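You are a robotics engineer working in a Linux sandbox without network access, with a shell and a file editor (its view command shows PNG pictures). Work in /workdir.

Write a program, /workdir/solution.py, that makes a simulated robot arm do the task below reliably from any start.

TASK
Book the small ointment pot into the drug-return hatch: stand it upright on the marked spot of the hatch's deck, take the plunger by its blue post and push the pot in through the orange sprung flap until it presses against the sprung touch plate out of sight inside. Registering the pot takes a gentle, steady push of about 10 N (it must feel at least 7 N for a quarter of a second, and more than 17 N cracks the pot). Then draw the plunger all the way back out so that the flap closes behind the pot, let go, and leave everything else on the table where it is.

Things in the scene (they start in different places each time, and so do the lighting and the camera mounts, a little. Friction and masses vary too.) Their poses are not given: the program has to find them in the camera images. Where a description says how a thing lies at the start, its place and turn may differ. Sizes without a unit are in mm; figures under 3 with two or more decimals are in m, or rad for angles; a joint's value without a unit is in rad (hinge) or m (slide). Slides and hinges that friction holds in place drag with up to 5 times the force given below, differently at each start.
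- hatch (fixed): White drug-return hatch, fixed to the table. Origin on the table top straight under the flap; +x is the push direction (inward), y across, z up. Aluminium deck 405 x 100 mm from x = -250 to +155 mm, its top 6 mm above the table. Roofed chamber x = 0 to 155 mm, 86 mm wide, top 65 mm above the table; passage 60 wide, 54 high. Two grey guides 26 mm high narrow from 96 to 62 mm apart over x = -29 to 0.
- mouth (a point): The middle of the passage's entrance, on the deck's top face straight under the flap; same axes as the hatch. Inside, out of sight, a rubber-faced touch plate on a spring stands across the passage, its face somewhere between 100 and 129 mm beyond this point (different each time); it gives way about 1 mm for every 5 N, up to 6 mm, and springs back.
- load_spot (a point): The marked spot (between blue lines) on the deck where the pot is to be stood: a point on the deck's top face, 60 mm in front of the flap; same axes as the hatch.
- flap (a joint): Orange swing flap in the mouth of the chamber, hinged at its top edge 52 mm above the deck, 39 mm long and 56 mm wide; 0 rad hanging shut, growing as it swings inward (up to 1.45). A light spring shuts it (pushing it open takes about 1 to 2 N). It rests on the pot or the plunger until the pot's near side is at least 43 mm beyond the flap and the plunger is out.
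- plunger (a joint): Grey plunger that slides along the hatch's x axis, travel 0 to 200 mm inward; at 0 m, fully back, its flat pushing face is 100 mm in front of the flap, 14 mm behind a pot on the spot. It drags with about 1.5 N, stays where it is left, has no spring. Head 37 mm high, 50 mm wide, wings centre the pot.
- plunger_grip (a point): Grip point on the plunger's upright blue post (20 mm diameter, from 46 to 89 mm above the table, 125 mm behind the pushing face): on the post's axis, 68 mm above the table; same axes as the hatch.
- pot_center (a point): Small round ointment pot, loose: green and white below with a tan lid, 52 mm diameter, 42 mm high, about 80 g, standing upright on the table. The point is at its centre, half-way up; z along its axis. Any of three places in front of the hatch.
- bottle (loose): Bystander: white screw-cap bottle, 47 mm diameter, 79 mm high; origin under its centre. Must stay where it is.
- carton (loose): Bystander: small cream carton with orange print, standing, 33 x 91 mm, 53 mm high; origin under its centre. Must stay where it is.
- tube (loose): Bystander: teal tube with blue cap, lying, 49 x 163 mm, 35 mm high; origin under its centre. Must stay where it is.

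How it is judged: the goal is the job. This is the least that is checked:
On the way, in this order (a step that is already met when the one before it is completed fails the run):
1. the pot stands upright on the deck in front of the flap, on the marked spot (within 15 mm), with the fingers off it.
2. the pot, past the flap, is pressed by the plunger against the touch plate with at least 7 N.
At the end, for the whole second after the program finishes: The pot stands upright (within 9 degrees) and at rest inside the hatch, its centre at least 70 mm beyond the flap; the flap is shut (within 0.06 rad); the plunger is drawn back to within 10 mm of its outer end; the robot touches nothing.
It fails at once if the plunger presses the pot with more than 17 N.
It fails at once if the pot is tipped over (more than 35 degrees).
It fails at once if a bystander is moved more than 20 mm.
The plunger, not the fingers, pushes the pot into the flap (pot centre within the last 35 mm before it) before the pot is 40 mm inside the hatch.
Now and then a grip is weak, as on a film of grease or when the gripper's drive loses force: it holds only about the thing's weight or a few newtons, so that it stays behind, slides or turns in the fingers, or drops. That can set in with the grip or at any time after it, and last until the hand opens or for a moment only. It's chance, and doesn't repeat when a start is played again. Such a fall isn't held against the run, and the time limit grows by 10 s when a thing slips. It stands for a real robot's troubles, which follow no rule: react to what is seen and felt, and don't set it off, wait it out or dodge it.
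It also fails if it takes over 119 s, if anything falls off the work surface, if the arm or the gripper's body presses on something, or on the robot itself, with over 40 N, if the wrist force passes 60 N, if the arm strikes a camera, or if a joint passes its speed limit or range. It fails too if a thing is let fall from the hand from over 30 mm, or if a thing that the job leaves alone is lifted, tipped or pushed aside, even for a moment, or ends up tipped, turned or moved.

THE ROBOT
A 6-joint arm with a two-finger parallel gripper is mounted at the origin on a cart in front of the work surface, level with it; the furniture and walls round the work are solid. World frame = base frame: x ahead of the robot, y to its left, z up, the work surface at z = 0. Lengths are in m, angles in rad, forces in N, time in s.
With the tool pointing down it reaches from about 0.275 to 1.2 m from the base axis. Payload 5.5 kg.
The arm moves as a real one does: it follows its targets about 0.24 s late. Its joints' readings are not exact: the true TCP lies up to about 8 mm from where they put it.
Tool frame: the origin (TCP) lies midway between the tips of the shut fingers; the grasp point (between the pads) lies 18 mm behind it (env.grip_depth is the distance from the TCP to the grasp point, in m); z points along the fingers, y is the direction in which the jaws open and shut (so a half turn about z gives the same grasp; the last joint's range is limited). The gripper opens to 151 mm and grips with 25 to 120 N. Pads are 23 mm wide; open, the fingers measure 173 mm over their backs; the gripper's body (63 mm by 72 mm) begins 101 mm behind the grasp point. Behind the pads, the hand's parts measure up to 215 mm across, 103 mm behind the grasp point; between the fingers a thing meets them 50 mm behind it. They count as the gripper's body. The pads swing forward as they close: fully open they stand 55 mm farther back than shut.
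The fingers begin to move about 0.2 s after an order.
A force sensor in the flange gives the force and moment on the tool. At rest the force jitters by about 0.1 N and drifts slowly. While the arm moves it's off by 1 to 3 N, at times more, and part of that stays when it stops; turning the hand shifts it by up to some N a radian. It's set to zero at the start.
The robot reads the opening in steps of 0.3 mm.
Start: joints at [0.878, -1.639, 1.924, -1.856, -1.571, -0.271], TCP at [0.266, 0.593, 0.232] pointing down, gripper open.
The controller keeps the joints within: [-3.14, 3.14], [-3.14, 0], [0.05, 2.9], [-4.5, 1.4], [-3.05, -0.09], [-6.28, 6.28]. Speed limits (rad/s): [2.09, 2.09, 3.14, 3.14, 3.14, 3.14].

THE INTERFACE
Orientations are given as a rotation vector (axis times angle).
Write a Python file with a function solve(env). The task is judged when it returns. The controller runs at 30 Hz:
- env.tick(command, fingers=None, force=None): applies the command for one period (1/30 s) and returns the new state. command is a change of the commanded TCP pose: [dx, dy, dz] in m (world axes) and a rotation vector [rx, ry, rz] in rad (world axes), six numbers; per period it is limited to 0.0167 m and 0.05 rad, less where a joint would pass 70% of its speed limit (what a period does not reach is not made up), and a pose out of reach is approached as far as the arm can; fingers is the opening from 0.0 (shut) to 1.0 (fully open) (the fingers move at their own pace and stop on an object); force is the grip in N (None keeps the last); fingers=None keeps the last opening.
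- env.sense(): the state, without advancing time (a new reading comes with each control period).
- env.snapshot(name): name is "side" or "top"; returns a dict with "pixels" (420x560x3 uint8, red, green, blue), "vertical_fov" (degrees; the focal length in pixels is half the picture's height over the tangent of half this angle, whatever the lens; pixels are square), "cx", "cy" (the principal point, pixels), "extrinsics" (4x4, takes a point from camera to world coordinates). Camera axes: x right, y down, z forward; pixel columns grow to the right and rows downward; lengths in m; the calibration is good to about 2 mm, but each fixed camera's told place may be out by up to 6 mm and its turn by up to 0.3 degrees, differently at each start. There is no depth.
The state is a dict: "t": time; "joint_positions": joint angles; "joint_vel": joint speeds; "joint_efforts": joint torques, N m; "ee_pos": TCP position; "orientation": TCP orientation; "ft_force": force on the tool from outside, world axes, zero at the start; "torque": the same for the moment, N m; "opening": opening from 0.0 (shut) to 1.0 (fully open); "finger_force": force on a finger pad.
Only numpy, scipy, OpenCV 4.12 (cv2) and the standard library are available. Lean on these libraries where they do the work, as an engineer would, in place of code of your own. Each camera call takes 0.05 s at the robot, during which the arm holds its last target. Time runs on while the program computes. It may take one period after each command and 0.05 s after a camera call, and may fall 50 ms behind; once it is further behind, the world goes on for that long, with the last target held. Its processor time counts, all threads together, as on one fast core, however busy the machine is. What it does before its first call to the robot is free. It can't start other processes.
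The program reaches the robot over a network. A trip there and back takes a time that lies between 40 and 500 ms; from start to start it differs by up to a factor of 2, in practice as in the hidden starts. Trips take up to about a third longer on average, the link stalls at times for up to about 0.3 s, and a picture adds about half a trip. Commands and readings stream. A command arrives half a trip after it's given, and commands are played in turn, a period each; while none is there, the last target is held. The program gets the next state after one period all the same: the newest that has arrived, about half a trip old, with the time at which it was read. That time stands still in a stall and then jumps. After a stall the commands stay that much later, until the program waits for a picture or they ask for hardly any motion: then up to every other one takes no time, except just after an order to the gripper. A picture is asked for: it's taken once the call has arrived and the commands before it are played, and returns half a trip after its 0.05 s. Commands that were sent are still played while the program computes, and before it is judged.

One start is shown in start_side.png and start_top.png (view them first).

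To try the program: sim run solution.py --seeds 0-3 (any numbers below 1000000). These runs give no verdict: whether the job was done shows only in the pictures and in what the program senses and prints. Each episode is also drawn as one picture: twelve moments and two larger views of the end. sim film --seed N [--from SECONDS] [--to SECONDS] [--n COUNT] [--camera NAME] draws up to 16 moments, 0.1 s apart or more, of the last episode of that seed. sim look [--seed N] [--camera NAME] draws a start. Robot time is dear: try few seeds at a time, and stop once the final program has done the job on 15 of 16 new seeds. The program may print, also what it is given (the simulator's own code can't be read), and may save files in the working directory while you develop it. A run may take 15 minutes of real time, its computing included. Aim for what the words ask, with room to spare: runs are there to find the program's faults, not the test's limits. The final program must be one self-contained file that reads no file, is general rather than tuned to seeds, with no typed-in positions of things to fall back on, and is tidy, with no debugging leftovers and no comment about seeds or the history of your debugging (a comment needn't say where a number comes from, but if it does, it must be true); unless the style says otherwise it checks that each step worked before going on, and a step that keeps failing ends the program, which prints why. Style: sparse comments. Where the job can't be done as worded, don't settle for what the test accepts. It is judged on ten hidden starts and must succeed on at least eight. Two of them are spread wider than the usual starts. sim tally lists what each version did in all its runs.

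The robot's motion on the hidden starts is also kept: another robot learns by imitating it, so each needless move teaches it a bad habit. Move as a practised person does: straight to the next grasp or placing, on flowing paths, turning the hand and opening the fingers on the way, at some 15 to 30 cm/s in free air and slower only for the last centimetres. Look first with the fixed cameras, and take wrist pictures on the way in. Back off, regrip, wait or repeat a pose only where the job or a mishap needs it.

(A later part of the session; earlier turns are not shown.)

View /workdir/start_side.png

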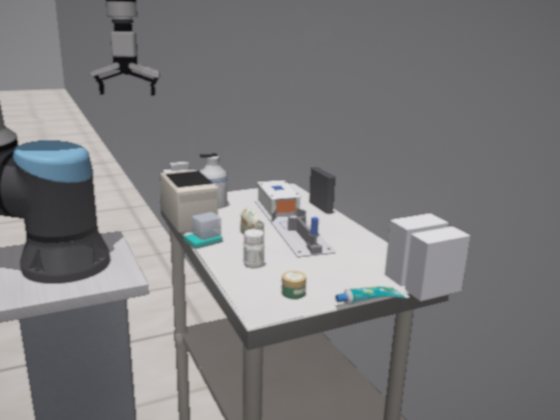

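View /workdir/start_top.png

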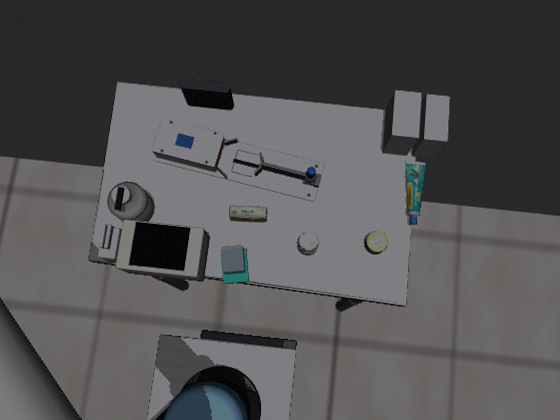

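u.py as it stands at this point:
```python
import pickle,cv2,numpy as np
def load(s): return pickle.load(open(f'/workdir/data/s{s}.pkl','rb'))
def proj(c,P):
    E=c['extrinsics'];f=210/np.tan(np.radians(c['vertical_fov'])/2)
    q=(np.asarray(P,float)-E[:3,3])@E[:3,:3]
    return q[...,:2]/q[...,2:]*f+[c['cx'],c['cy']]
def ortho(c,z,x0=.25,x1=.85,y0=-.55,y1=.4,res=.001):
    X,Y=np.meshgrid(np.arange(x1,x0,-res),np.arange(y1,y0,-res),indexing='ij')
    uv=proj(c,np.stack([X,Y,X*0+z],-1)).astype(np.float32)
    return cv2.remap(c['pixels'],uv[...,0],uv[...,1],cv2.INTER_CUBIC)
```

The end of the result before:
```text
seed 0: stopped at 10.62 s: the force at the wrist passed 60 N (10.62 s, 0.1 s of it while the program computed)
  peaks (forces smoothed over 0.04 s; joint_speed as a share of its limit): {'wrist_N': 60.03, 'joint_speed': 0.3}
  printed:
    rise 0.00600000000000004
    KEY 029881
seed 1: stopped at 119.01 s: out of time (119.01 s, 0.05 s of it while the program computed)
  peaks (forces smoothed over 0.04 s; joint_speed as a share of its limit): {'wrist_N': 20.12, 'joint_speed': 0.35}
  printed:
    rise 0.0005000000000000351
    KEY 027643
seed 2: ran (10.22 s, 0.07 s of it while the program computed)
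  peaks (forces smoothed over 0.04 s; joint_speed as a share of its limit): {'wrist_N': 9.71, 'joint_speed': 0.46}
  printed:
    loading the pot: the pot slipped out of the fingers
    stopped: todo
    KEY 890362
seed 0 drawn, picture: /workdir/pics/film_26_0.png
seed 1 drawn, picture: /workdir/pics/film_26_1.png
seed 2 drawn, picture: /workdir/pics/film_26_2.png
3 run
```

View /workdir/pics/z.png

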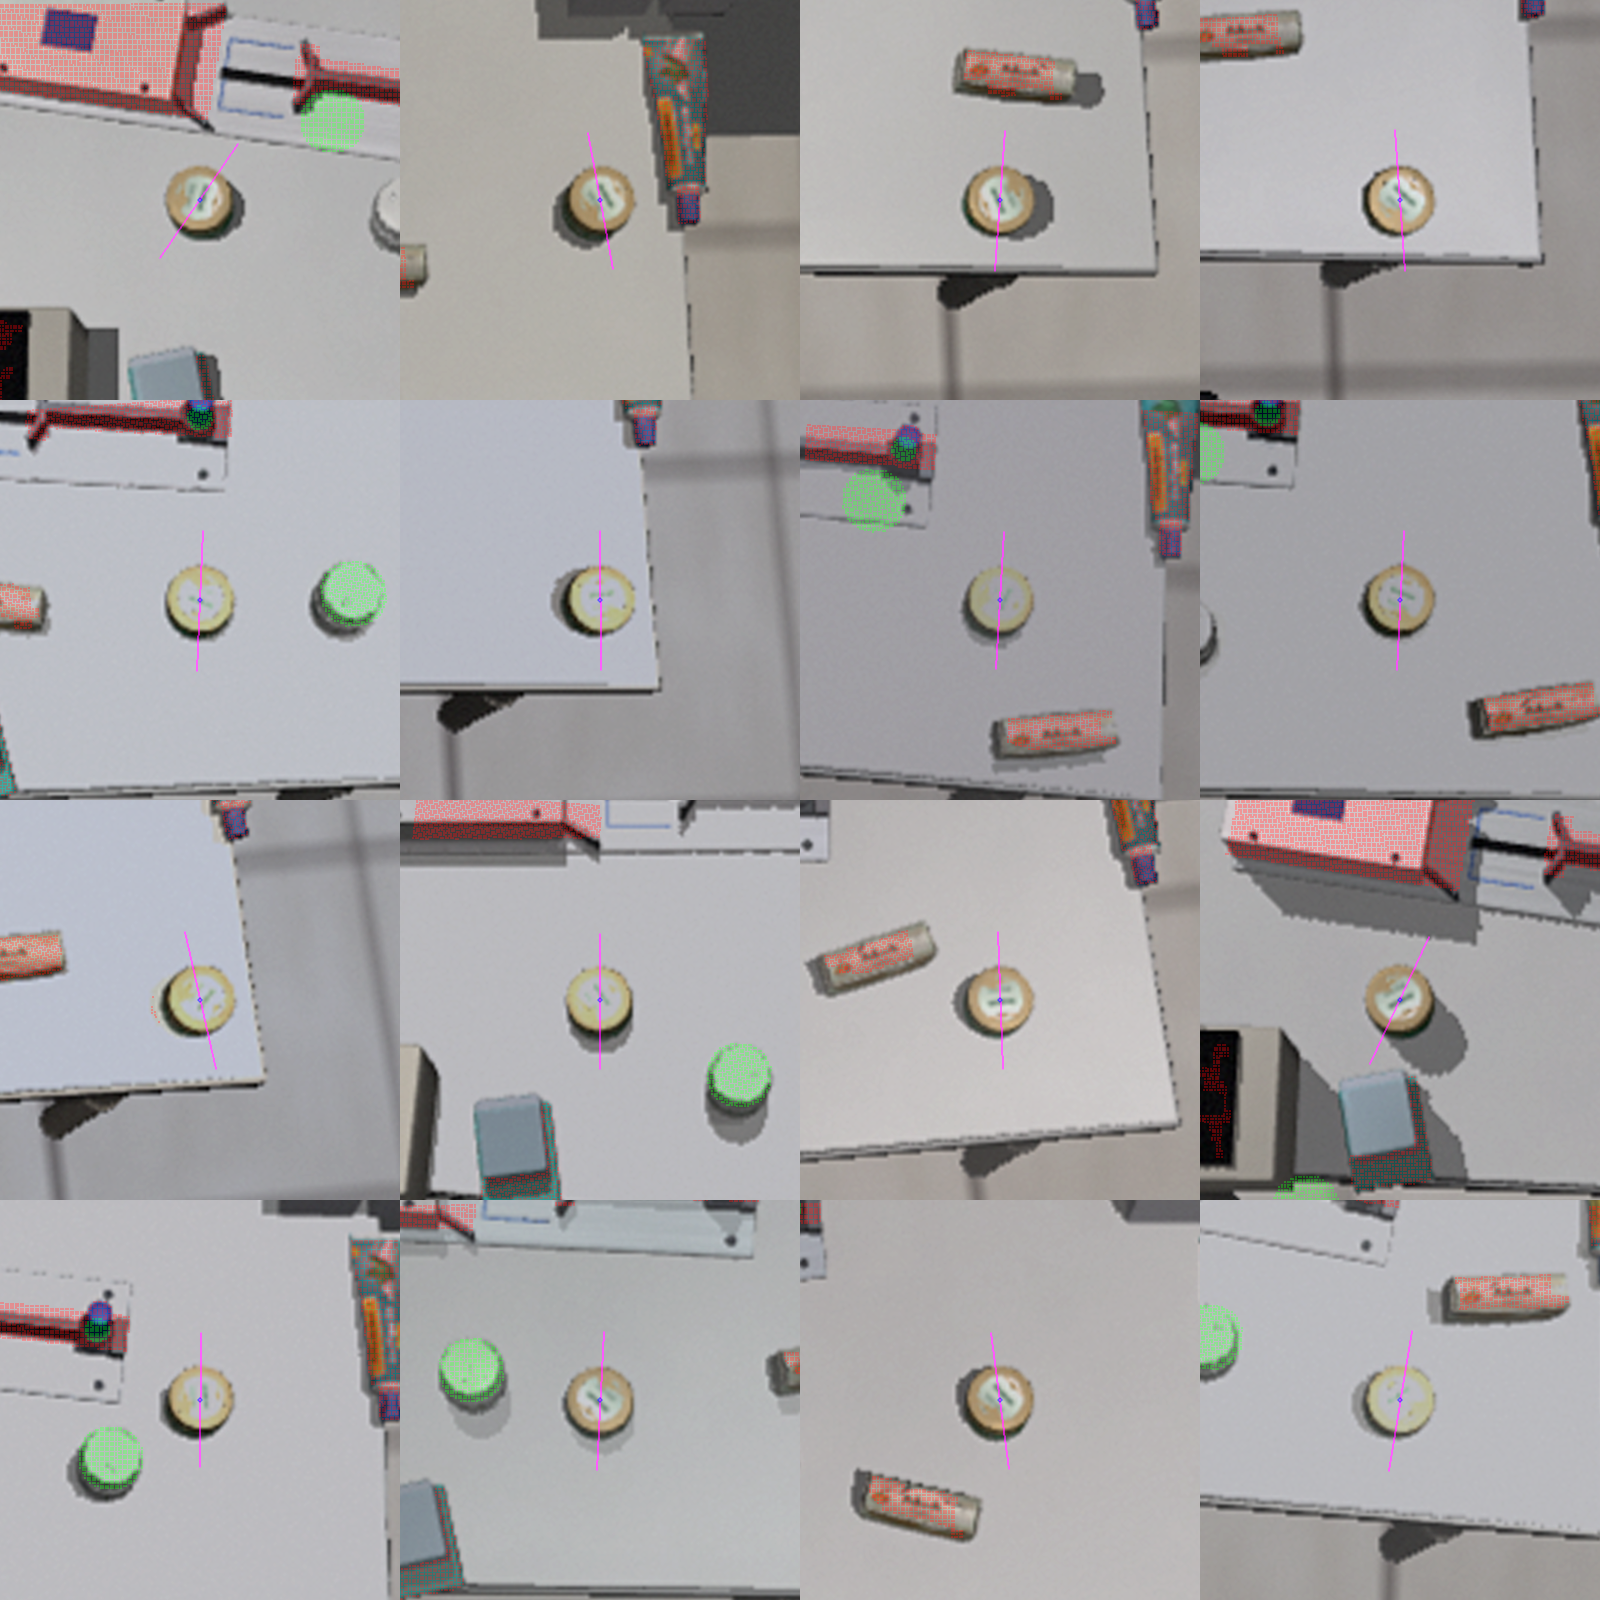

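```bash
cd /workdir; cat > lg.py <<'E'
import sys,pickle,numpy as np
np.set_printoptions(precision=2,suppress=True,linewidth=200,floatmode='fixed')
d=pickle.load(open(f'data/run{sys.argv[1]}.pkl','rb'));t0,t1,n=float(sys.argv[2]),float(sys.argv[3]),int(sys.argv[4])
x,y,a=d['x'][18:21];A=np.array([[np.cos(a),np.sin(a),0],[-np.sin(a),np.cos(a),0],[0,0,1]])
p=d['s0']['ee_pos'].copy()
for i,(c,f,s) in enumerate(d['log']):
    p=p+c[:3]
    if t0<=s['t']<=t1 and i%n==0:
        print('%.2f'%s['t'],A@(p-[x,y,0])*1000,A@(s['ee_pos']-[x,y,0])*1000,A@s['ft_force'],'%.0f %.1f %.1f'%(f*151,s['opening']*151,s['finger_force']))
E
python3 lg.py 0 5 11 4; echo; python3 lg.py 2 6 11 3; python3 - <<'E'
from u import *
r=[]
for s in (0,1):
    d=pickle.load(open(f'data/run{s}.pkl','rb'));n,p,st,_=d['pics'][3]
    r.append(cv2.resize(cv2.getRectSubPix(p['pixels'],(120,120),tuple(proj(p,st['ee_pos']).round()+.5)),None,fx=7,fy=7,interpolation=cv2.INTER_CUBIC)[...,::-1])
cv2.imwrite('pics/z.png',np.hstack(r))
E
```

```bash
cd /workdir; python3 lg.py 1 10 42 5
```

View /workdir/pics/z.png

View /workdir/pics/film_26_2.png

```text
5.11 [-30.33 112.37  70.29] [-29.41 114.43  99.55] [-0.02 -0.53  0.16] 80 79.9 0.0
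5.19 [-30.55 111.87  49.12] [-29.42 114.41  99.49] [-0.12 -0.56  0.12] 80 79.9 0.0
5.38 [-30.57 111.83  30.29] [-29.59 113.91  95.92] [ 0.42 -0.63  0.97] 80 79.9 0.0
5.50 [-30.57 111.83  17.37] [-29.95 113.00  86.50] [-0.56 -0.33  0.68] 80 79.9 0.0
5.60 [-30.57 111.83  10.37] [-30.25 112.35  74.52] [ 0.13 -0.61  0.50] 80 79.9 0.0
5.76 [-30.57 111.83   8.12] [-30.51 111.87  54.05] [-0.39 -0.86 -0.51] 80 79.9 0.0
5.90 [-30.57 111.83   7.99] [-30.60 111.64  38.70] [-1.23 -0.97  0.75] 0 79.9 0.0
6.03 [-30.57 111.83   7.99] [-30.60 111.70  26.13] [ 0.48 -0.70  0.21] 0 79.9 0.0
6.16 [-30.57 111.83   7.99] [-30.57 111.85  16.33] [ 0.16 -0.54 -0.17] 0 79.9 0.0
6.28 [-30.57 111.83   7.99] [-30.56 111.90  11.28] [-0.08 -0.32 -0.47] 0 79.9 0.0
6.43 [-30.57 111.83   7.99] [-30.56 111.88   8.89] [-0.04 -0.83 -0.01] 0 78.5 0.0
6.52 [-30.57 111.83   7.99] [-30.56 111.86   8.42] [-0.12 -0.77 -0.08] 0 65.6 0.0
6.71 [-30.57 111.83   8.03] [-30.65 111.43   8.43] [0.75 2.08 9.52] 0 50.5 30.0
6.84 [-30.57 111.83  11.34] [-30.66 111.38   8.43] [0.76 1.82 9.62] 0 50.5 30.1
6.96 [-30.57 111.83  26.36] [-30.66 111.37   8.43] [0.75 1.91 9.83] 0 50.5 30.1
7.11 [-30.57 111.83  51.33] [-30.66 111.37   8.43] [0.81 1.73 9.22] 0 50.5 30.0
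7.22 [-30.58 111.80  77.98] [-30.61 111.64   8.61] [ 0.34 -0.68 -1.00] 0 50.2 31.1
7.37 [-31.39 108.39 102.14] [-30.52 112.08  12.15] [ 0.20 -0.99 -1.73] 0 50.2 31.1
7.50 [-35.70  90.23 115.47] [-30.53 112.03  24.21] [ 0.41 -0.65 -0.63] 0 50.2 31.1
7.59 [-43.52  57.34 117.97] [-30.60 111.74  35.64] [ 0.12 -0.90 -1.96] 0 50.2 31.1
7.77 [-51.49  23.82 116.36] [-30.69 111.34  63.90] [ 0.50 -0.24 -1.01] 0 50.2 31.1
7.91 [-56.12   4.32 106.48] [-31.40 108.13  88.64] [1.67 0.61 0.63] 0 50.2 31.1
8.03 [-57.09   0.27  87.74] [-34.11  96.60 104.93] [-0.11  1.01 -0.30] 0 50.2 31.1
8.18 [-57.10   0.22  71.06] [-40.31  70.62 114.31] [1.04 2.11 0.19] 0 50.2 31.1
8.31 [-57.10   0.22  64.49] [-47.44  40.87 116.05] [-0.59  0.55  0.13] 0 50.2 31.1
8.38 [-57.10   0.22  63.94] [-50.93  26.33 113.70] [-0.61  0.78  1.32] 0 50.2 31.1
8.56 [-57.10   0.22  63.94] [-55.57   6.88  97.77] [-0.74  0.88 -0.10] 0 50.2 31.1
9.20 [-57.10   0.21  63.37] [-57.07   0.32  64.15] [-0.39  1.98 -0.48] 0 50.2 31.1
9.29 [-57.19   0.11  56.63] [-57.08   0.30  64.00] [-0.30  1.83 -0.48] 0 50.2 31.1
9.45 [-57.40  -0.12  40.44] [-57.08   0.29  63.92] [-0.23  1.99 -0.40] 0 50.2 31.1
9.62 [-57.57  -0.30  24.27] [-57.08   0.26  63.80] [-0.31  1.83 -0.21] 0 50.2 31.1
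9.76 [-57.61  -0.34  14.69] [-57.12   0.16  62.73] [-0.45  1.75  0.22] 0 50.2 31.1
9.89 [-57.61  -0.34  10.98] [-57.27  -0.13  56.78] [-0.48  2.65  0.40] 0 50.2 31.1
10.02 [-57.61  -0.33  10.51] [-57.40  -0.31  44.98] [ 0.58  2.58 -1.10] 0 50.2 31.1
10.16 [-57.61  -0.33  10.51] [-57.51  -0.29  29.91] [ 0.67  2.19 -1.52] 0 50.2 31.1
10.29 [-57.61  -0.33  10.51] [-57.56  -0.20  19.39] [-0.38  1.74 -0.82] 0 50.2 31.1
10.41 [-57.61  -0.33  14.70] [-57.59  -0.33  14.35] [ 1.69 10.01 32.66] 0 50.2 34.0

6.04 [-340.71  237.82   54.64] [-336.62  239.20   99.57] [ 0.66 -0.03  0.43] 80 79.9 0.0
6.10 [-340.86  237.77   39.42] [-336.69  239.17   99.29] [0.68 0.11 0.50] 80 79.9 0.0
6.20 [-340.88  237.76   26.79] [-337.06  239.01   97.37] [ 0.75 -0.50  0.75] 80 79.9 0.0
6.24 [-340.88  237.76   17.72] [-337.36  238.88   95.63] [ 0.06 -0.16  0.89] 80 79.9 0.0
6.44 [-340.89  237.75   12.00] [-339.55  238.08   76.85] [ 0.57 -0.40  1.00] 80 79.9 0.0
6.52 [-340.89  237.75    9.15] [-340.29  237.81   66.62] [-0.44 -0.47  0.36] 80 79.9 0.0
6.62 [-340.89  237.75    8.43] [-340.82  237.64   52.21] [-1.00 -0.01 -0.99] 80 79.9 0.0
6.72 [-340.89  237.75    8.40] [-340.97  237.64   38.99] [ 1.00 -1.21 -1.44] 0 79.9 0.0
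6.83 [-340.89  237.75    8.40] [-341.05  237.63   26.42] [ 0.15 -0.73  0.10] 0 79.9 0.0
6.94 [-340.89  237.75    8.40] [-340.89  237.75   17.90] [ 0.63 -0.35 -0.01] 0 79.9 0.0
7.04 [-340.89  237.75    8.40] [-340.83  237.79   13.00] [ 0.43 -0.06 -0.28] 0 79.9 0.0
7.11 [-340.89  237.75    8.40] [-340.82  237.80   11.07] [ 0.22 -0.21  0.15] 0 79.9 0.0
7.21 [-340.89  237.75    8.40] [-340.85  237.78    9.56] [0.38 0.13 0.32] 0 79.9 0.0
7.31 [-340.89  237.75    8.40] [-340.86  237.77    8.87] [0.32 0.17 0.22] 0 72.2 0.0
7.38 [-340.89  237.75    8.40] [-340.87  237.76    8.64] [0.41 0.08 0.02] 0 60.2 0.0
7.48 [-340.89  237.75    8.44] [-341.22  237.53    8.81] [1.95 1.33 6.45] 0 50.5 29.9
7.63 [-340.89  237.75   10.10] [-341.22  237.52    8.78] [-0.80 -0.94  0.34] 0 50.2 31.6
7.73 [-340.89  237.75   17.54] [-341.04  237.65    8.55] [0.15 0.01 0.03] 0 51.1 7.9
7.83 [-340.89  237.75   32.45] [-340.95  237.71    8.46] [0.15 0.10 0.26] 0 51.4 4.9
7.94 [-340.89  237.75   51.73] [-340.95  237.71    8.45] [ 0.17 -0.02  0.17] 0 51.4 4.8
8.03 [-340.89  237.75   71.73] [-340.90  237.74    8.53] [ 0.37 -0.05 -0.52] 0 51.4 4.7
8.12 [-340.36  237.30   91.23] [-340.76  237.83    9.75] [ 0.58 -0.25 -0.51] 0 51.4 4.6
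8.22 [-335.84  233.49  107.01] [-340.78  237.82   13.01] [ 0.06 -0.04 -1.26] 0 51.4 4.3
8.32 [-323.60  223.16  115.57] [-340.71  237.88   20.59] [ 0.36 -0.27 -1.83] 0 51.4 3.8
8.43 [-304.67  207.19  117.88] [-340.89  237.77   33.27] [-0.41 -1.00 -1.41] 0 51.1 4.3
8.53 [-283.39  189.24  118.00] [-341.20  237.54   49.86] [-0.23 -0.93 -0.65] 0 37.1 0.0
```

```text
10.07 [-58.13  -1.94  76.41] [-151.87   41.78  117.98] [ 1.33 -2.77 -0.67] 0 50.2 31.1
10.22 [-58.12  -1.92  65.89] [-116.79   24.92  117.75] [ 0.81 -2.26  0.69] 0 50.2 31.1
10.38 [-58.12  -1.92  65.22] [-82.34   8.56 113.06] [ 2.67 -2.76  0.29] 0 50.2 31.1
10.53 [-58.12  -1.92  65.22] [-66.54   1.36 100.33] [ 1.82 -1.95 -0.40] 0 50.2 31.1
11.27 [-58.12  -1.84  62.54] [-58.10  -1.83  65.27] [ 1.71 -1.94 -1.04] 0 50.2 31.1
11.46 [-58.08  -1.40  46.68] [-58.10  -1.84  65.17] [ 1.73 -1.93 -0.75] 0 50.2 31.1
11.60 [-58.04  -1.02  27.94] [-58.10  -1.84  65.16] [ 1.77 -1.96 -0.71] 0 50.2 31.1
11.80 [-58.04  -0.98  19.03] [-58.12  -1.90  64.51] [ 1.69 -1.82 -0.40] 0 50.2 31.1
11.92 [-58.04  -0.99  17.35] [-58.19  -1.95  60.76] [ 2.02 -1.91  0.31] 0 50.2 31.1
12.12 [-58.04  -0.99  17.34] [-58.14  -1.51  43.53] [ 2.24 -2.33 -1.28] 0 50.2 31.1
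12.27 [-58.04  -0.99  17.34] [-58.03  -1.05  29.85] [ 2.21 -1.93 -1.55] 0 50.2 31.1
12.44 [-58.04  -0.99  17.34] [-57.98  -0.83  20.88] [ 1.43 -1.77 -0.53] 0 50.2 31.1
12.62 [-58.04  -0.99  17.20] [-57.99  -0.86  18.06] [ 2.04 -1.94 -0.19] 0 50.2 31.1
12.78 [-58.04  -0.99  16.54] [-58.00  -0.90  17.45] [ 2.16 -1.47 -0.28] 0 50.2 31.1
12.95 [-58.04  -0.99  16.13] [-58.01  -0.91  17.31] [ 2.22 -1.56 -0.02] 0 50.2 31.1
13.12 [-58.04  -0.99  16.07] [-58.01  -0.92  17.24] [ 2.06 -1.83 -0.31] 0 50.2 31.1
13.28 [-58.04  -0.99  15.80] [-58.01  -0.92  16.97] [ 2.06 -1.68 -0.38] 0 50.2 31.1
13.43 [-58.04  -0.99  15.40] [-58.01  -0.91  16.47] [ 2.07 -1.80 -0.28] 0 50.2 31.1
13.63 [-58.04  -0.99  14.94] [-58.01  -0.91  16.09] [ 1.81 -1.77 -0.44] 0 50.2 31.1
13.80 [-58.04  -0.99  14.73] [-58.02  -0.92  15.87] [ 1.83 -1.87  0.28] 0 50.2 31.1
13.97 [-58.04  -0.99  14.51] [-58.13  -1.12  15.68] [ 2.22 -0.02  5.32] 0 50.2 31.6
14.13 [-58.04  -0.99  15.68] [-58.23  -1.42  15.59] [ 2.87  1.24 10.83] 68 50.2 32.1
14.28 [-58.04  -0.99  15.68] [-58.29  -1.61  15.55] [ 3.36  2.05 14.58] 68 50.2 32.3
14.45 [-58.04  -0.99  15.68] [-58.33  -1.73  15.54] [ 3.26  2.15 14.26] 68 50.2 32.4
14.63 [-58.04  -0.99  15.68] [-58.11  -1.18  15.56] [ 1.98 -1.80 -0.06] 68 56.8 0.0
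14.80 [-58.04  -0.99  19.03] [-58.04  -0.99  15.62] [ 2.14 -1.80 -0.03] 68 67.9 0.0
14.93 [-58.04  -0.99  39.81] [-58.04  -0.99  15.66] [ 2.22 -1.76  0.16] 68 67.9 0.0
15.03 [-58.04  -0.99  75.10] [-58.04  -0.99  15.67] [ 2.04 -1.83  0.22] 68 67.9 0.0
15.28 [-58.04  -0.99 103.85] [-57.99  -0.84  17.51] [ 2.28 -1.68 -1.30] 68 67.9 0.0
15.47 [-58.04  -0.99 109.98] [-57.98  -0.78  32.05] [ 1.33 -1.29 -1.61] 68 67.9 0.0
15.62 [-59.18  -0.99 110.00] [-58.14  -1.20  56.93] [ 1.69 -1.15 -0.75] 50 67.9 0.0
15.79 [-70.36  -1.00 110.03] [-58.31  -1.70  88.36] [ 2.03 -1.99  0.24] 50 67.9 0.0
15.95 [-91.59  -1.02 110.08] [-58.23  -1.52 103.66] [ 1.33 -1.89  0.64] 50 67.9 0.0
16.08 [-113.96   -1.05  110.14] [-58.25  -1.22 108.02] [ 1.30 -1.55 -0.16] 50 67.9 0.0
16.25 [-136.32   -1.07  110.20] [-61.51  -1.06 109.56] [ 2.92 -1.55 -0.67] 50 49.9 0.0
16.43 [-158.69   -1.10  110.25] [-75.53  -1.10 109.96] [ 2.20 -1.50 -0.03] 50 49.9 0.0
16.56 [-181.06   -1.13  110.31] [-90.00  -1.19 110.06] [ 0.92 -0.84 -1.60] 50 49.9 0.0
16.78 [-203.02   -1.15  109.89] [-119.16   -1.28  110.16] [ 0.64  0.11 -0.29] 50 49.9 0.0
16.96 [-217.55   -1.17  100.60] [-142.51   -1.32  110.23] [-0.40  0.28  1.70] 50 49.9 0.0
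17.12 [-220.21   -1.19   79.96] [-164.85   -1.35  110.29] [ 0.35  1.84 -0.11] 50 49.9 0.0
17.27 [-220.22   -1.20   64.80] [-183.80   -1.38  110.27] [-1.43  2.86 -0.88] 50 49.9 0.0
17.43 [-220.23   -1.20   57.51] [-203.48   -1.50  107.85] [-0.70  3.69  0.31] 50 49.9 0.0
17.62 [-220.23   -1.20   56.36] [-215.88   -1.52   94.48] [ 0.12  4.27 -0.02] 50 49.9 0.0
17.77 [-220.23   -1.20   56.36] [-219.13   -1.31   78.20] [-0.02  4.37 -0.07] 50 49.9 0.0
17.97 [-220.23   -1.20   56.36] [-219.98   -1.15   63.87] [ 0.34  3.55 -0.50] 50 49.9 0.0
18.09 [-220.23   -1.20   56.36] [-220.10   -1.11   59.21] [-0.23  3.50 -0.06] 50 49.9 0.0
18.26 [-220.23   -1.20   56.36] [-220.18   -1.15   57.02] [-0.25  3.51  0.28] 50 49.9 0.0
18.45 [-220.23   -1.20   56.36] [-220.22   -1.19   56.48] [-0.01  4.22  0.42] 0 49.9 0.0
18.63 [-220.23   -1.20   56.36] [-220.23   -1.20   56.38] [-0.02  3.83  0.32] 0 49.9 0.0
18.80 [-220.23   -1.20   56.36] [-220.23   -1.20   56.36] [-0.30  4.03  0.28] 0 49.9 0.0
18.95 [-220.23   -1.20   56.36] [-220.22   -1.20   56.36] [-0.19  3.80  0.11] 0 33.1 0.0
19.12 [-220.23   -1.20   56.37] [-220.71   -1.32   56.78] [-2.09  8.35  6.89] 0 18.8 30.6
19.29 [-220.23   -1.18   56.40] [-220.71   -1.32   56.78] [-1.93  7.88  6.81] 0 18.8 30.6
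19.43 [-220.23   -1.17   56.43] [-220.71   -1.32   56.78] [-2.02  7.91  6.93] 0 18.8 30.6
19.53 [-220.23   -1.15   56.46] [-220.71   -1.32   56.78] [-2.08  7.78  6.91] 0 18.8 30.6
19.74 [-220.23   -1.14   56.49] [-220.70   -1.31   56.79] [-2.26  7.77  6.44] 0 18.8 30.5
19.87 [-219.02   -1.12   56.51] [-220.70   -1.30   56.80] [-2.21  7.28  5.86] 0 18.8 30.4
20.12 [-215.60   -1.11   56.54] [-220.70   -1.29   56.82] [-2.31  6.89  5.10] 0 18.8 30.3
20.28 [-210.23   -1.09   56.56] [-220.65   -1.29   56.84] [-2.96  6.59  4.30] 0 18.8 30.2
20.47 [-203.21   -1.08   56.57] [-219.99   -1.29   56.89] [-6.50  5.44  1.66] 0 18.8 30.0
20.62 [-194.80   -1.07   56.57] [-217.49   -1.28   56.90] [-7.05  5.65  1.70] 0 18.8 30.0
20.80 [-185.31   -1.05   56.57] [-212.66   -1.26   56.90] [-6.75  5.47  1.54] 0 18.8 30.0
20.93 [-174.99   -1.04   56.57] [-208.05   -1.24   56.90] [-6.74  5.55  1.37] 0 18.5 30.0
21.11 [-164.14   -1.02   56.58] [-199.71   -1.22   56.90] [-6.43  5.71  1.53] 0 18.5 30.0
21.27 [-153.04   -1.01   56.58] [-190.83   -1.19   56.89] [-5.87  6.05  1.49] 0 18.8 30.0
21.39 [-141.96   -0.98   56.58] [-184.02   -1.16   56.88] [-6.58  6.87  2.19] 0 18.8 30.1
21.62 [-131.20   -0.96   56.58] [-169.51   -1.11   56.89] [-9.48  7.53  0.89] 0 18.8 30.0
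21.78 [-121.02   -0.94   56.58] [-159.19   -1.07   56.88] [-8.77  6.88  1.78] 0 18.8 30.1
21.93 [-111.72   -0.91   56.59] [-150.61   -1.03   56.86] [-8.06  8.01  1.99] 0 18.5 30.1
22.12 [-103.57   -0.89   56.59] [-140.98   -0.99   56.85] [-7.21  7.63  2.60] 0 18.8 30.2
22.25 [-96.85  -0.86  56.59] [-133.08   -0.96   56.84] [-7.37  7.51  3.69] 0 18.8 30.3
22.45 [-91.85  -0.84  56.60] [-121.19   -0.90   56.82] [-7.12  8.53  3.92] 0 18.8 30.3
22.57 [-88.85  -0.81  56.62] [-114.26   -0.87   56.82] [-6.09  8.39  4.46] 0 18.8 30.3
22.77 [-88.07  -0.79  56.63] [-104.47   -0.82   56.81] [-6.90  8.30  4.95] 0 18.8 30.4
22.97 [-88.07  -0.77  56.65] [-97.03  -0.77  56.82] [-6.35  8.76  4.62] 0 18.8 30.4
23.13 [-88.07  -0.75  56.66] [-92.43  -0.74  56.81] [-6.67  9.03  3.86] 0 18.8 30.4
23.30 [-88.07  -0.73  56.67] [-89.87  -0.72  56.82] [-6.46  8.19  4.04] 0 18.8 30.3
23.37 [-88.07  -0.72  56.68] [-89.39  -0.71  56.83] [-6.95  8.23  3.60] 0 18.5 30.3
23.62 [-87.24  -0.70  56.69] [-88.82  -0.69  56.84] [-6.69  7.53  3.03] 0 18.5 30.3
23.80 [-86.57  -0.69  56.69] [-88.76  -0.68  56.84] [-6.64  7.15  2.46] 0 18.5 30.2
23.92 [-86.54  -0.68  56.70] [-88.72  -0.68  56.85] [-6.81  7.00  2.18] 0 18.5 30.1
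24.12 [-86.19  -0.67  56.70] [-88.27  -0.67  56.85] [-6.83  6.71  1.69] 0 18.5 30.1
24.25 [-85.56  -0.66  56.70] [-87.73  -0.66  56.85] [-6.63  6.65  2.11] 0 18.5 30.0
24.45 [-85.15  -0.65  56.70] [-87.31  -0.65  56.86] [-6.53  6.75  1.79] 0 18.5 30.0
24.63 [-84.94  -0.64  56.70] [-87.05  -0.65  56.86] [-6.56  6.49  1.52] 0 18.5 30.0
24.73 [-84.63  -0.64  56.70] [-86.71  -0.64  56.86] [-6.38  6.26  1.54] 0 18.5 30.0
24.97 [-83.91  -0.63  56.70] [-86.03  -0.64  56.86] [-6.67  6.26  1.36] 0 18.5 30.0
25.12 [-83.58  -0.63  56.70] [-85.71  -0.63  56.86] [-6.59  6.24  1.40] 0 18.5 30.0
25.28 [-83.28  -0.62  56.70] [-85.44  -0.64  56.87] [-6.63  5.82  1.50] 0 18.5 30.0
25.40 [-82.90  -0.62  56.70] [-85.10  -0.63  56.86] [-6.62  6.15  1.55] 0 18.5 30.0
25.59 [-82.58  -0.62  56.70] [-84.51  -0.62  56.86] [-6.46  6.16  1.38] 0 18.5 30.0
25.80 [-81.95  -0.61  56.70] [-84.06  -0.62  56.86] [-6.56  5.96  1.36] 0 18.5 30.0
25.96 [-81.59  -0.61  56.70] [-83.74  -0.62  56.86] [-6.51  5.94  1.26] 0 18.5 30.0
26.12 [-81.29  -0.61  56.70] [-83.39  -0.62  56.86] [-6.57  5.95  1.16] 0 18.5 30.0
26.25 [-80.94  -0.61  56.70] [-83.04  -0.62  56.86] [-6.72  5.83  1.00] 0 18.5 30.0
26.46 [-80.35  -0.61  56.70] [-82.46  -0.61  56.86] [-6.86  6.03  1.26] 0 18.5 30.0
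26.58 [-80.09  -0.60  56.70] [-82.16  -0.61  56.86] [-6.81  6.01  1.10] 0 18.5 30.0
26.79 [-79.63  -0.60  56.70] [-81.69  -0.60  56.86] [-6.85  6.15  1.46] 0 18.5 30.0
26.95 [-79.53  -0.60  56.70] [-81.23  -0.60  56.86] [-6.74  6.10  1.34] 0 18.5 30.0
27.12 [-78.70  -0.59  56.70] [-80.84  -0.60  56.86] [-6.83  6.18  1.29] 0 18.5 29.9
27.23 [-78.55  -0.59  56.70] [-80.69  -0.60  56.86] [-6.92  5.94  1.26] 0 18.5 29.9
27.47 [-78.07  -0.59  56.70] [-80.19  -0.60  56.86] [-6.69  6.31  1.07] 0 18.5 29.9
27.62 [-77.58  -0.58  56.70] [-79.67  -0.59  56.86] [-6.65  6.11  1.28] 0 18.5 29.9
27.70 [-77.27  -0.58  56.70] [-79.47  -0.59  56.86] [-6.66  6.06  1.24] 0 18.5 29.9
27.96 [-76.92  -0.57  56.70] [-78.92  -0.59  56.86] [-6.32  6.05  1.57] 0 18.5 29.9
28.13 [-76.42  -0.57  56.70] [-78.50  -0.59  56.86] [-6.50  5.77  1.39] 0 18.5 29.9
28.27 [-76.05  -0.57  56.70] [-78.17  -0.59  56.86] [-6.60  5.87  1.36] 0 18.5 29.9
28.47 [-75.63  -0.57  56.70] [-77.68  -0.58  56.86] [-6.76  5.70  1.40] 0 18.5 29.9
28.61 [-75.15  -0.57  56.70] [-77.28  -0.58  56.86] [-6.91  5.82  1.40] 0 18.5 29.9
28.75 [-74.80  -0.56  56.70] [-76.92  -0.57  56.86] [-6.70  5.85  1.25] 0 18.5 29.9
28.94 [-74.35  -0.56  56.70] [-76.45  -0.57  56.85] [-6.59  5.83  1.24] 0 18.5 29.9
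29.12 [-73.85  -0.56  56.70] [-75.99  -0.57  56.86] [-6.16  5.67  1.10] 0 18.5 29.9
29.28 [-73.49  -0.56  56.70] [-75.61  -0.57  56.85] [-6.24  5.77  1.14] 0 18.5 30.0
29.46 [-73.04  -0.56  56.70] [-75.14  -0.56  56.85] [-6.46  5.87  1.42] 0 18.5 30.0
29.62 [-72.53  -0.56  56.70] [-74.69  -0.56  56.85] [-6.47  5.94  1.41] 0 18.5 30.0
29.77 [-72.27  -0.55  56.70] [-74.37  -0.56  56.86] [-6.37  6.38  1.42] 0 18.5 30.0
29.97 [-71.78  -0.55  56.70] [-73.88  -0.56  56.86] [-6.39  5.97  1.64] 0 18.5 30.0
30.12 [-71.32  -0.55  56.70] [-73.44  -0.55  56.85] [-6.50  6.38  1.61] 0 18.5 30.0
30.25 [-70.94  -0.54  56.70] [-73.13  -0.56  56.86] [-6.23  6.29  1.60] 0 18.5 30.0
30.47 [-70.67  -0.54  56.70] [-72.54  -0.55  56.85] [-6.17  5.80  1.43] 0 18.5 30.0
30.63 [-69.97  -0.54  56.70] [-72.08  -0.54  56.85] [-6.41  5.76  1.46] 0 18.5 30.0
30.80 [-69.63  -0.53  56.70] [-71.72  -0.54  56.85] [-6.18  5.95  1.54] 0 18.5 30.0
30.96 [-69.26  -0.53  56.70] [-71.39  -0.54  56.85] [-6.26  5.75  1.32] 0 18.5 30.0
31.10 [-68.93  -0.53  56.70] [-71.03  -0.54  56.86] [-6.44  5.72  1.31] 0 18.5 30.0
31.30 [-68.34  -0.53  56.70] [-70.41  -0.53  56.85] [-6.61  6.11  1.52] 0 18.5 30.0
31.46 [-67.90  -0.52  56.70] [-70.02  -0.53  56.85] [-6.42  6.12  1.70] 0 18.5 30.0
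31.58 [-67.63  -0.52  56.70] [-69.76  -0.53  56.86] [-6.65  6.30  1.49] 0 18.5 30.0
31.78 [-67.08  -0.51  56.70] [-69.18  -0.53  56.85] [-6.32  6.33  1.54] 0 18.5 30.0
31.93 [-66.66  -0.51  56.70] [-68.75  -0.53  56.85] [-6.36  6.36  1.41] 0 18.5 30.0
32.13 [-66.19  -0.50  56.70] [-68.33  -0.52  56.85] [-6.50  6.38  1.49] 0 18.5 30.0
32.28 [-65.83  -0.50  56.70] [-67.94  -0.52  56.86] [-6.51  6.28  1.39] 0 18.5 30.0
32.46 [-65.35  -0.49  56.70] [-67.47  -0.52  56.85] [-6.17  6.49  1.64] 0 18.5 30.0
32.60 [-64.98  -0.49  56.70] [-67.09  -0.51  56.86] [-6.54  6.44  1.34] 0 18.5 30.0
32.78 [-64.60  -0.48  56.70] [-66.73  -0.51  56.86] [-6.41  6.62  1.67] 0 18.5 30.0
32.93 [-64.18  -0.47  56.70] [-66.27  -0.50  56.85] [-6.46  6.31  1.81] 0 18.5 30.0
33.12 [-63.65  -0.47  56.70] [-65.77  -0.50  56.85] [-6.47  6.52  1.42] 0 18.5 30.0
33.30 [-63.31  -0.46  56.70] [-65.41  -0.50  56.86] [-6.53  6.13  1.64] 0 18.5 30.0
33.44 [-62.91  -0.46  56.70] [-65.06  -0.49  56.86] [-6.49  6.17  1.27] 0 18.5 30.0
33.55 [-62.66  -0.46  56.70] [-64.74  -0.49  56.86] [-6.21  6.28  1.42] 0 18.5 30.0
33.79 [-61.96  -0.45  56.70] [-64.08  -0.49  56.86] [-6.59  5.96  1.29] 0 18.5 30.0
33.87 [-61.77  -0.45  56.70] [-63.88  -0.48  56.86] [-6.45  6.17  1.07] 0 18.5 30.0
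34.11 [-61.47  -0.45  56.70] [-63.49  -0.49  56.87] [-7.61  6.16  0.68] 0 18.5 29.9
34.29 [-61.34  -0.44  56.70] [-63.04  -0.48  56.88] [-9.32  6.00  0.61] 0 18.5 29.9
34.45 [-61.31  -0.44  56.70] [-62.79  -0.48  56.89] [-10.10   5.97   0.29] 0 18.5 29.8
34.60 [-61.23  -0.44  56.70] [-62.61  -0.48  56.89] [-10.74   5.94   0.23] 0 18.5 29.8
34.78 [-61.20  -0.44  56.70] [-62.46  -0.48  56.89] [-11.35   6.04  -0.15] 0 18.5 29.8
34.97 [-61.20  -0.43  56.70] [-62.38  -0.48  56.90] [-11.73   5.91  -0.09] 0 18.5 29.8
35.07 [-61.20  -0.43  56.70] [-62.35  -0.48  56.90] [-11.79   5.70  -0.08] 0 18.5 29.8
35.30 [-61.16  -0.43  56.70] [-62.30  -0.48  56.90] [-11.76   5.91  -0.21] 0 18.5 29.8
35.45 [-61.15  -0.43  56.70] [-62.29  -0.48  56.90] [-11.86   5.92  -0.23] 0 18.5 29.8
35.62 [-61.14  -0.43  56.70] [-62.28  -0.48  56.90] [-11.80   5.87  -0.21] 0 18.5 29.8
35.79 [-61.14  -0.43  56.70] [-62.26  -0.48  56.90] [-12.13   6.00  -0.17] 0 18.5 29.8
35.97 [-61.12  -0.43  56.70] [-62.25  -0.47  56.90] [-12.16   5.94  -0.28] 0 18.5 29.8
36.06 [-61.12  -0.42  56.70] [-62.25  -0.48  56.91] [-11.95   5.84  -0.19] 0 18.5 29.8
36.25 [-61.12  -0.42  56.70] [-62.25  -0.47  56.90] [-12.10   5.89  -0.37] 0 18.5 29.8
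36.47 [-61.12  -0.42  56.70] [-62.23  -0.47  56.90] [-12.10   6.01  -0.31] 0 18.5 29.8
36.60 [-61.12  -0.42  56.70] [-62.23  -0.47  56.90] [-12.25   5.85  -0.36] 0 18.5 29.8
36.80 [-61.11  -0.42  56.70] [-62.23  -0.47  56.90] [-12.14   5.98  -0.21] 0 18.5 29.8
36.93 [-61.11  -0.42  56.70] [-62.23  -0.47  56.91] [-12.02   5.84  -0.32] 0 18.5 29.8
37.06 [-61.11  -0.42  56.70] [-62.23  -0.47  56.91] [-12.14   5.94  -0.25] 0 18.5 29.8
37.27 [-61.11  -0.42  56.70] [-62.22  -0.47  56.90] [-12.00   5.78  -0.29] 0 18.5 29.8
37.46 [-61.11  -0.42  56.70] [-62.22  -0.47  56.90] [-12.16   5.66  -0.26] 0 18.5 29.8
37.60 [-61.11  -0.42  56.70] [-62.22  -0.47  56.91] [-12.21   5.59  -0.41] 0 18.5 29.8
37.77 [-61.11  -0.41  56.70] [-62.22  -0.47  56.91] [-12.09   5.64  -0.40] 0 18.5 29.8
37.97 [-61.11  -0.41  56.70] [-62.22  -0.47  56.91] [-12.15   5.81  -0.50] 0 18.5 29.8
38.08 [-61.11  -0.41  56.70] [-62.22  -0.47  56.90] [-12.20   5.68  -0.28] 0 18.5 29.8
38.29 [-61.11  -0.41  56.70] [-62.22  -0.47  56.91] [-12.12   5.55  -0.44] 0 18.5 29.8
38.45 [-61.11  -0.41  56.70] [-62.21  -0.47  56.91] [-12.23   5.74  -0.26] 0 18.5 29.8
38.63 [-61.11  -0.41  56.70] [-62.21  -0.47  56.90] [-12.13   5.70  -0.45] 0 18.5 29.8
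38.79 [-61.10  -0.41  56.70] [-62.22  -0.47  56.91] [-12.25   5.69  -0.32] 0 18.5 29.8
38.92 [-61.10  -0.41  56.70] [-62.21  -0.47  56.91] [-12.13   5.75  -0.48] 0 18.5 29.8
38.92 [-61.10  -0.41  56.70] [-62.21  -0.47  56.91] [-12.13   5.75  -0.48] 0 18.5 29.8
39.28 [-61.10  -0.41  56.70] [-62.21  -0.47  56.91] [-12.12   5.77  -0.39] 0 18.5 29.8
39.45 [-61.10  -0.41  56.70] [-62.21  -0.47  56.90] [-12.09   5.74  -0.35] 0 18.5 29.8
39.58 [-61.10  -0.41  56.70] [-62.21  -0.47  56.91] [-12.05   5.70  -0.37] 0 18.5 29.8
39.72 [-61.09  -0.41  56.70] [-62.21  -0.47  56.91] [-12.27   5.61  -0.29] 0 18.5 29.8
39.87 [-61.09  -0.41  56.70] [-62.21  -0.47  56.90] [-12.09   5.74  -0.28] 0 18.5 29.8
40.12 [-61.09  -0.41  56.70] [-62.21  -0.47  56.91] [-12.17   5.72  -0.30] 0 18.5 29.8
40.27 [-61.09  -0.41  56.70] [-62.21  -0.47  56.91] [-12.49   5.60  -0.40] 0 18.5 29.8
40.44 [-61.09  -0.41  56.70] [-62.20  -0.47  56.90] [-12.00   5.84  -0.38] 0 18.5 29.8
40.62 [-61.08  -0.41  56.70] [-62.21  -0.47  56.91] [-12.06   5.59  -0.27] 0 18.5 29.8
40.77 [-61.08  -0.41  56.70] [-62.20  -0.47  56.91] [-12.22   5.80  -0.26] 0 18.5 29.8
40.96 [-61.07  -0.41  56.70] [-62.21  -0.47  56.91] [-12.09   5.75  -0.39] 0 18.5 29.8
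41.08 [-61.07  -0.41  56.70] [-62.20  -0.47  56.91] [-12.37   5.53  -0.49] 0 18.5 29.8
41.23 [-61.07  -0.41  56.70] [-62.20  -0.47  56.91] [-12.19   5.63  -0.31] 0 18.5 29.8
41.46 [-61.07  -0.41  56.70] [-62.19  -0.47  56.91] [-12.27   5.62  -0.16] 0 18.5 29.8
41.59 [-61.07  -0.41  56.70] [-62.19  -0.47  56.91] [-12.27   5.69  -0.48] 0 18.5 29.8
41.76 [-61.07  -0.41  56.70] [-62.19  -0.47  56.91] [-12.30   5.67  -0.33] 0 18.5 29.8
41.96 [-61.07  -0.41  56.70] [-62.19  -0.48  56.91] [-12.20   5.67  -0.33] 0 18.5 29.8
```

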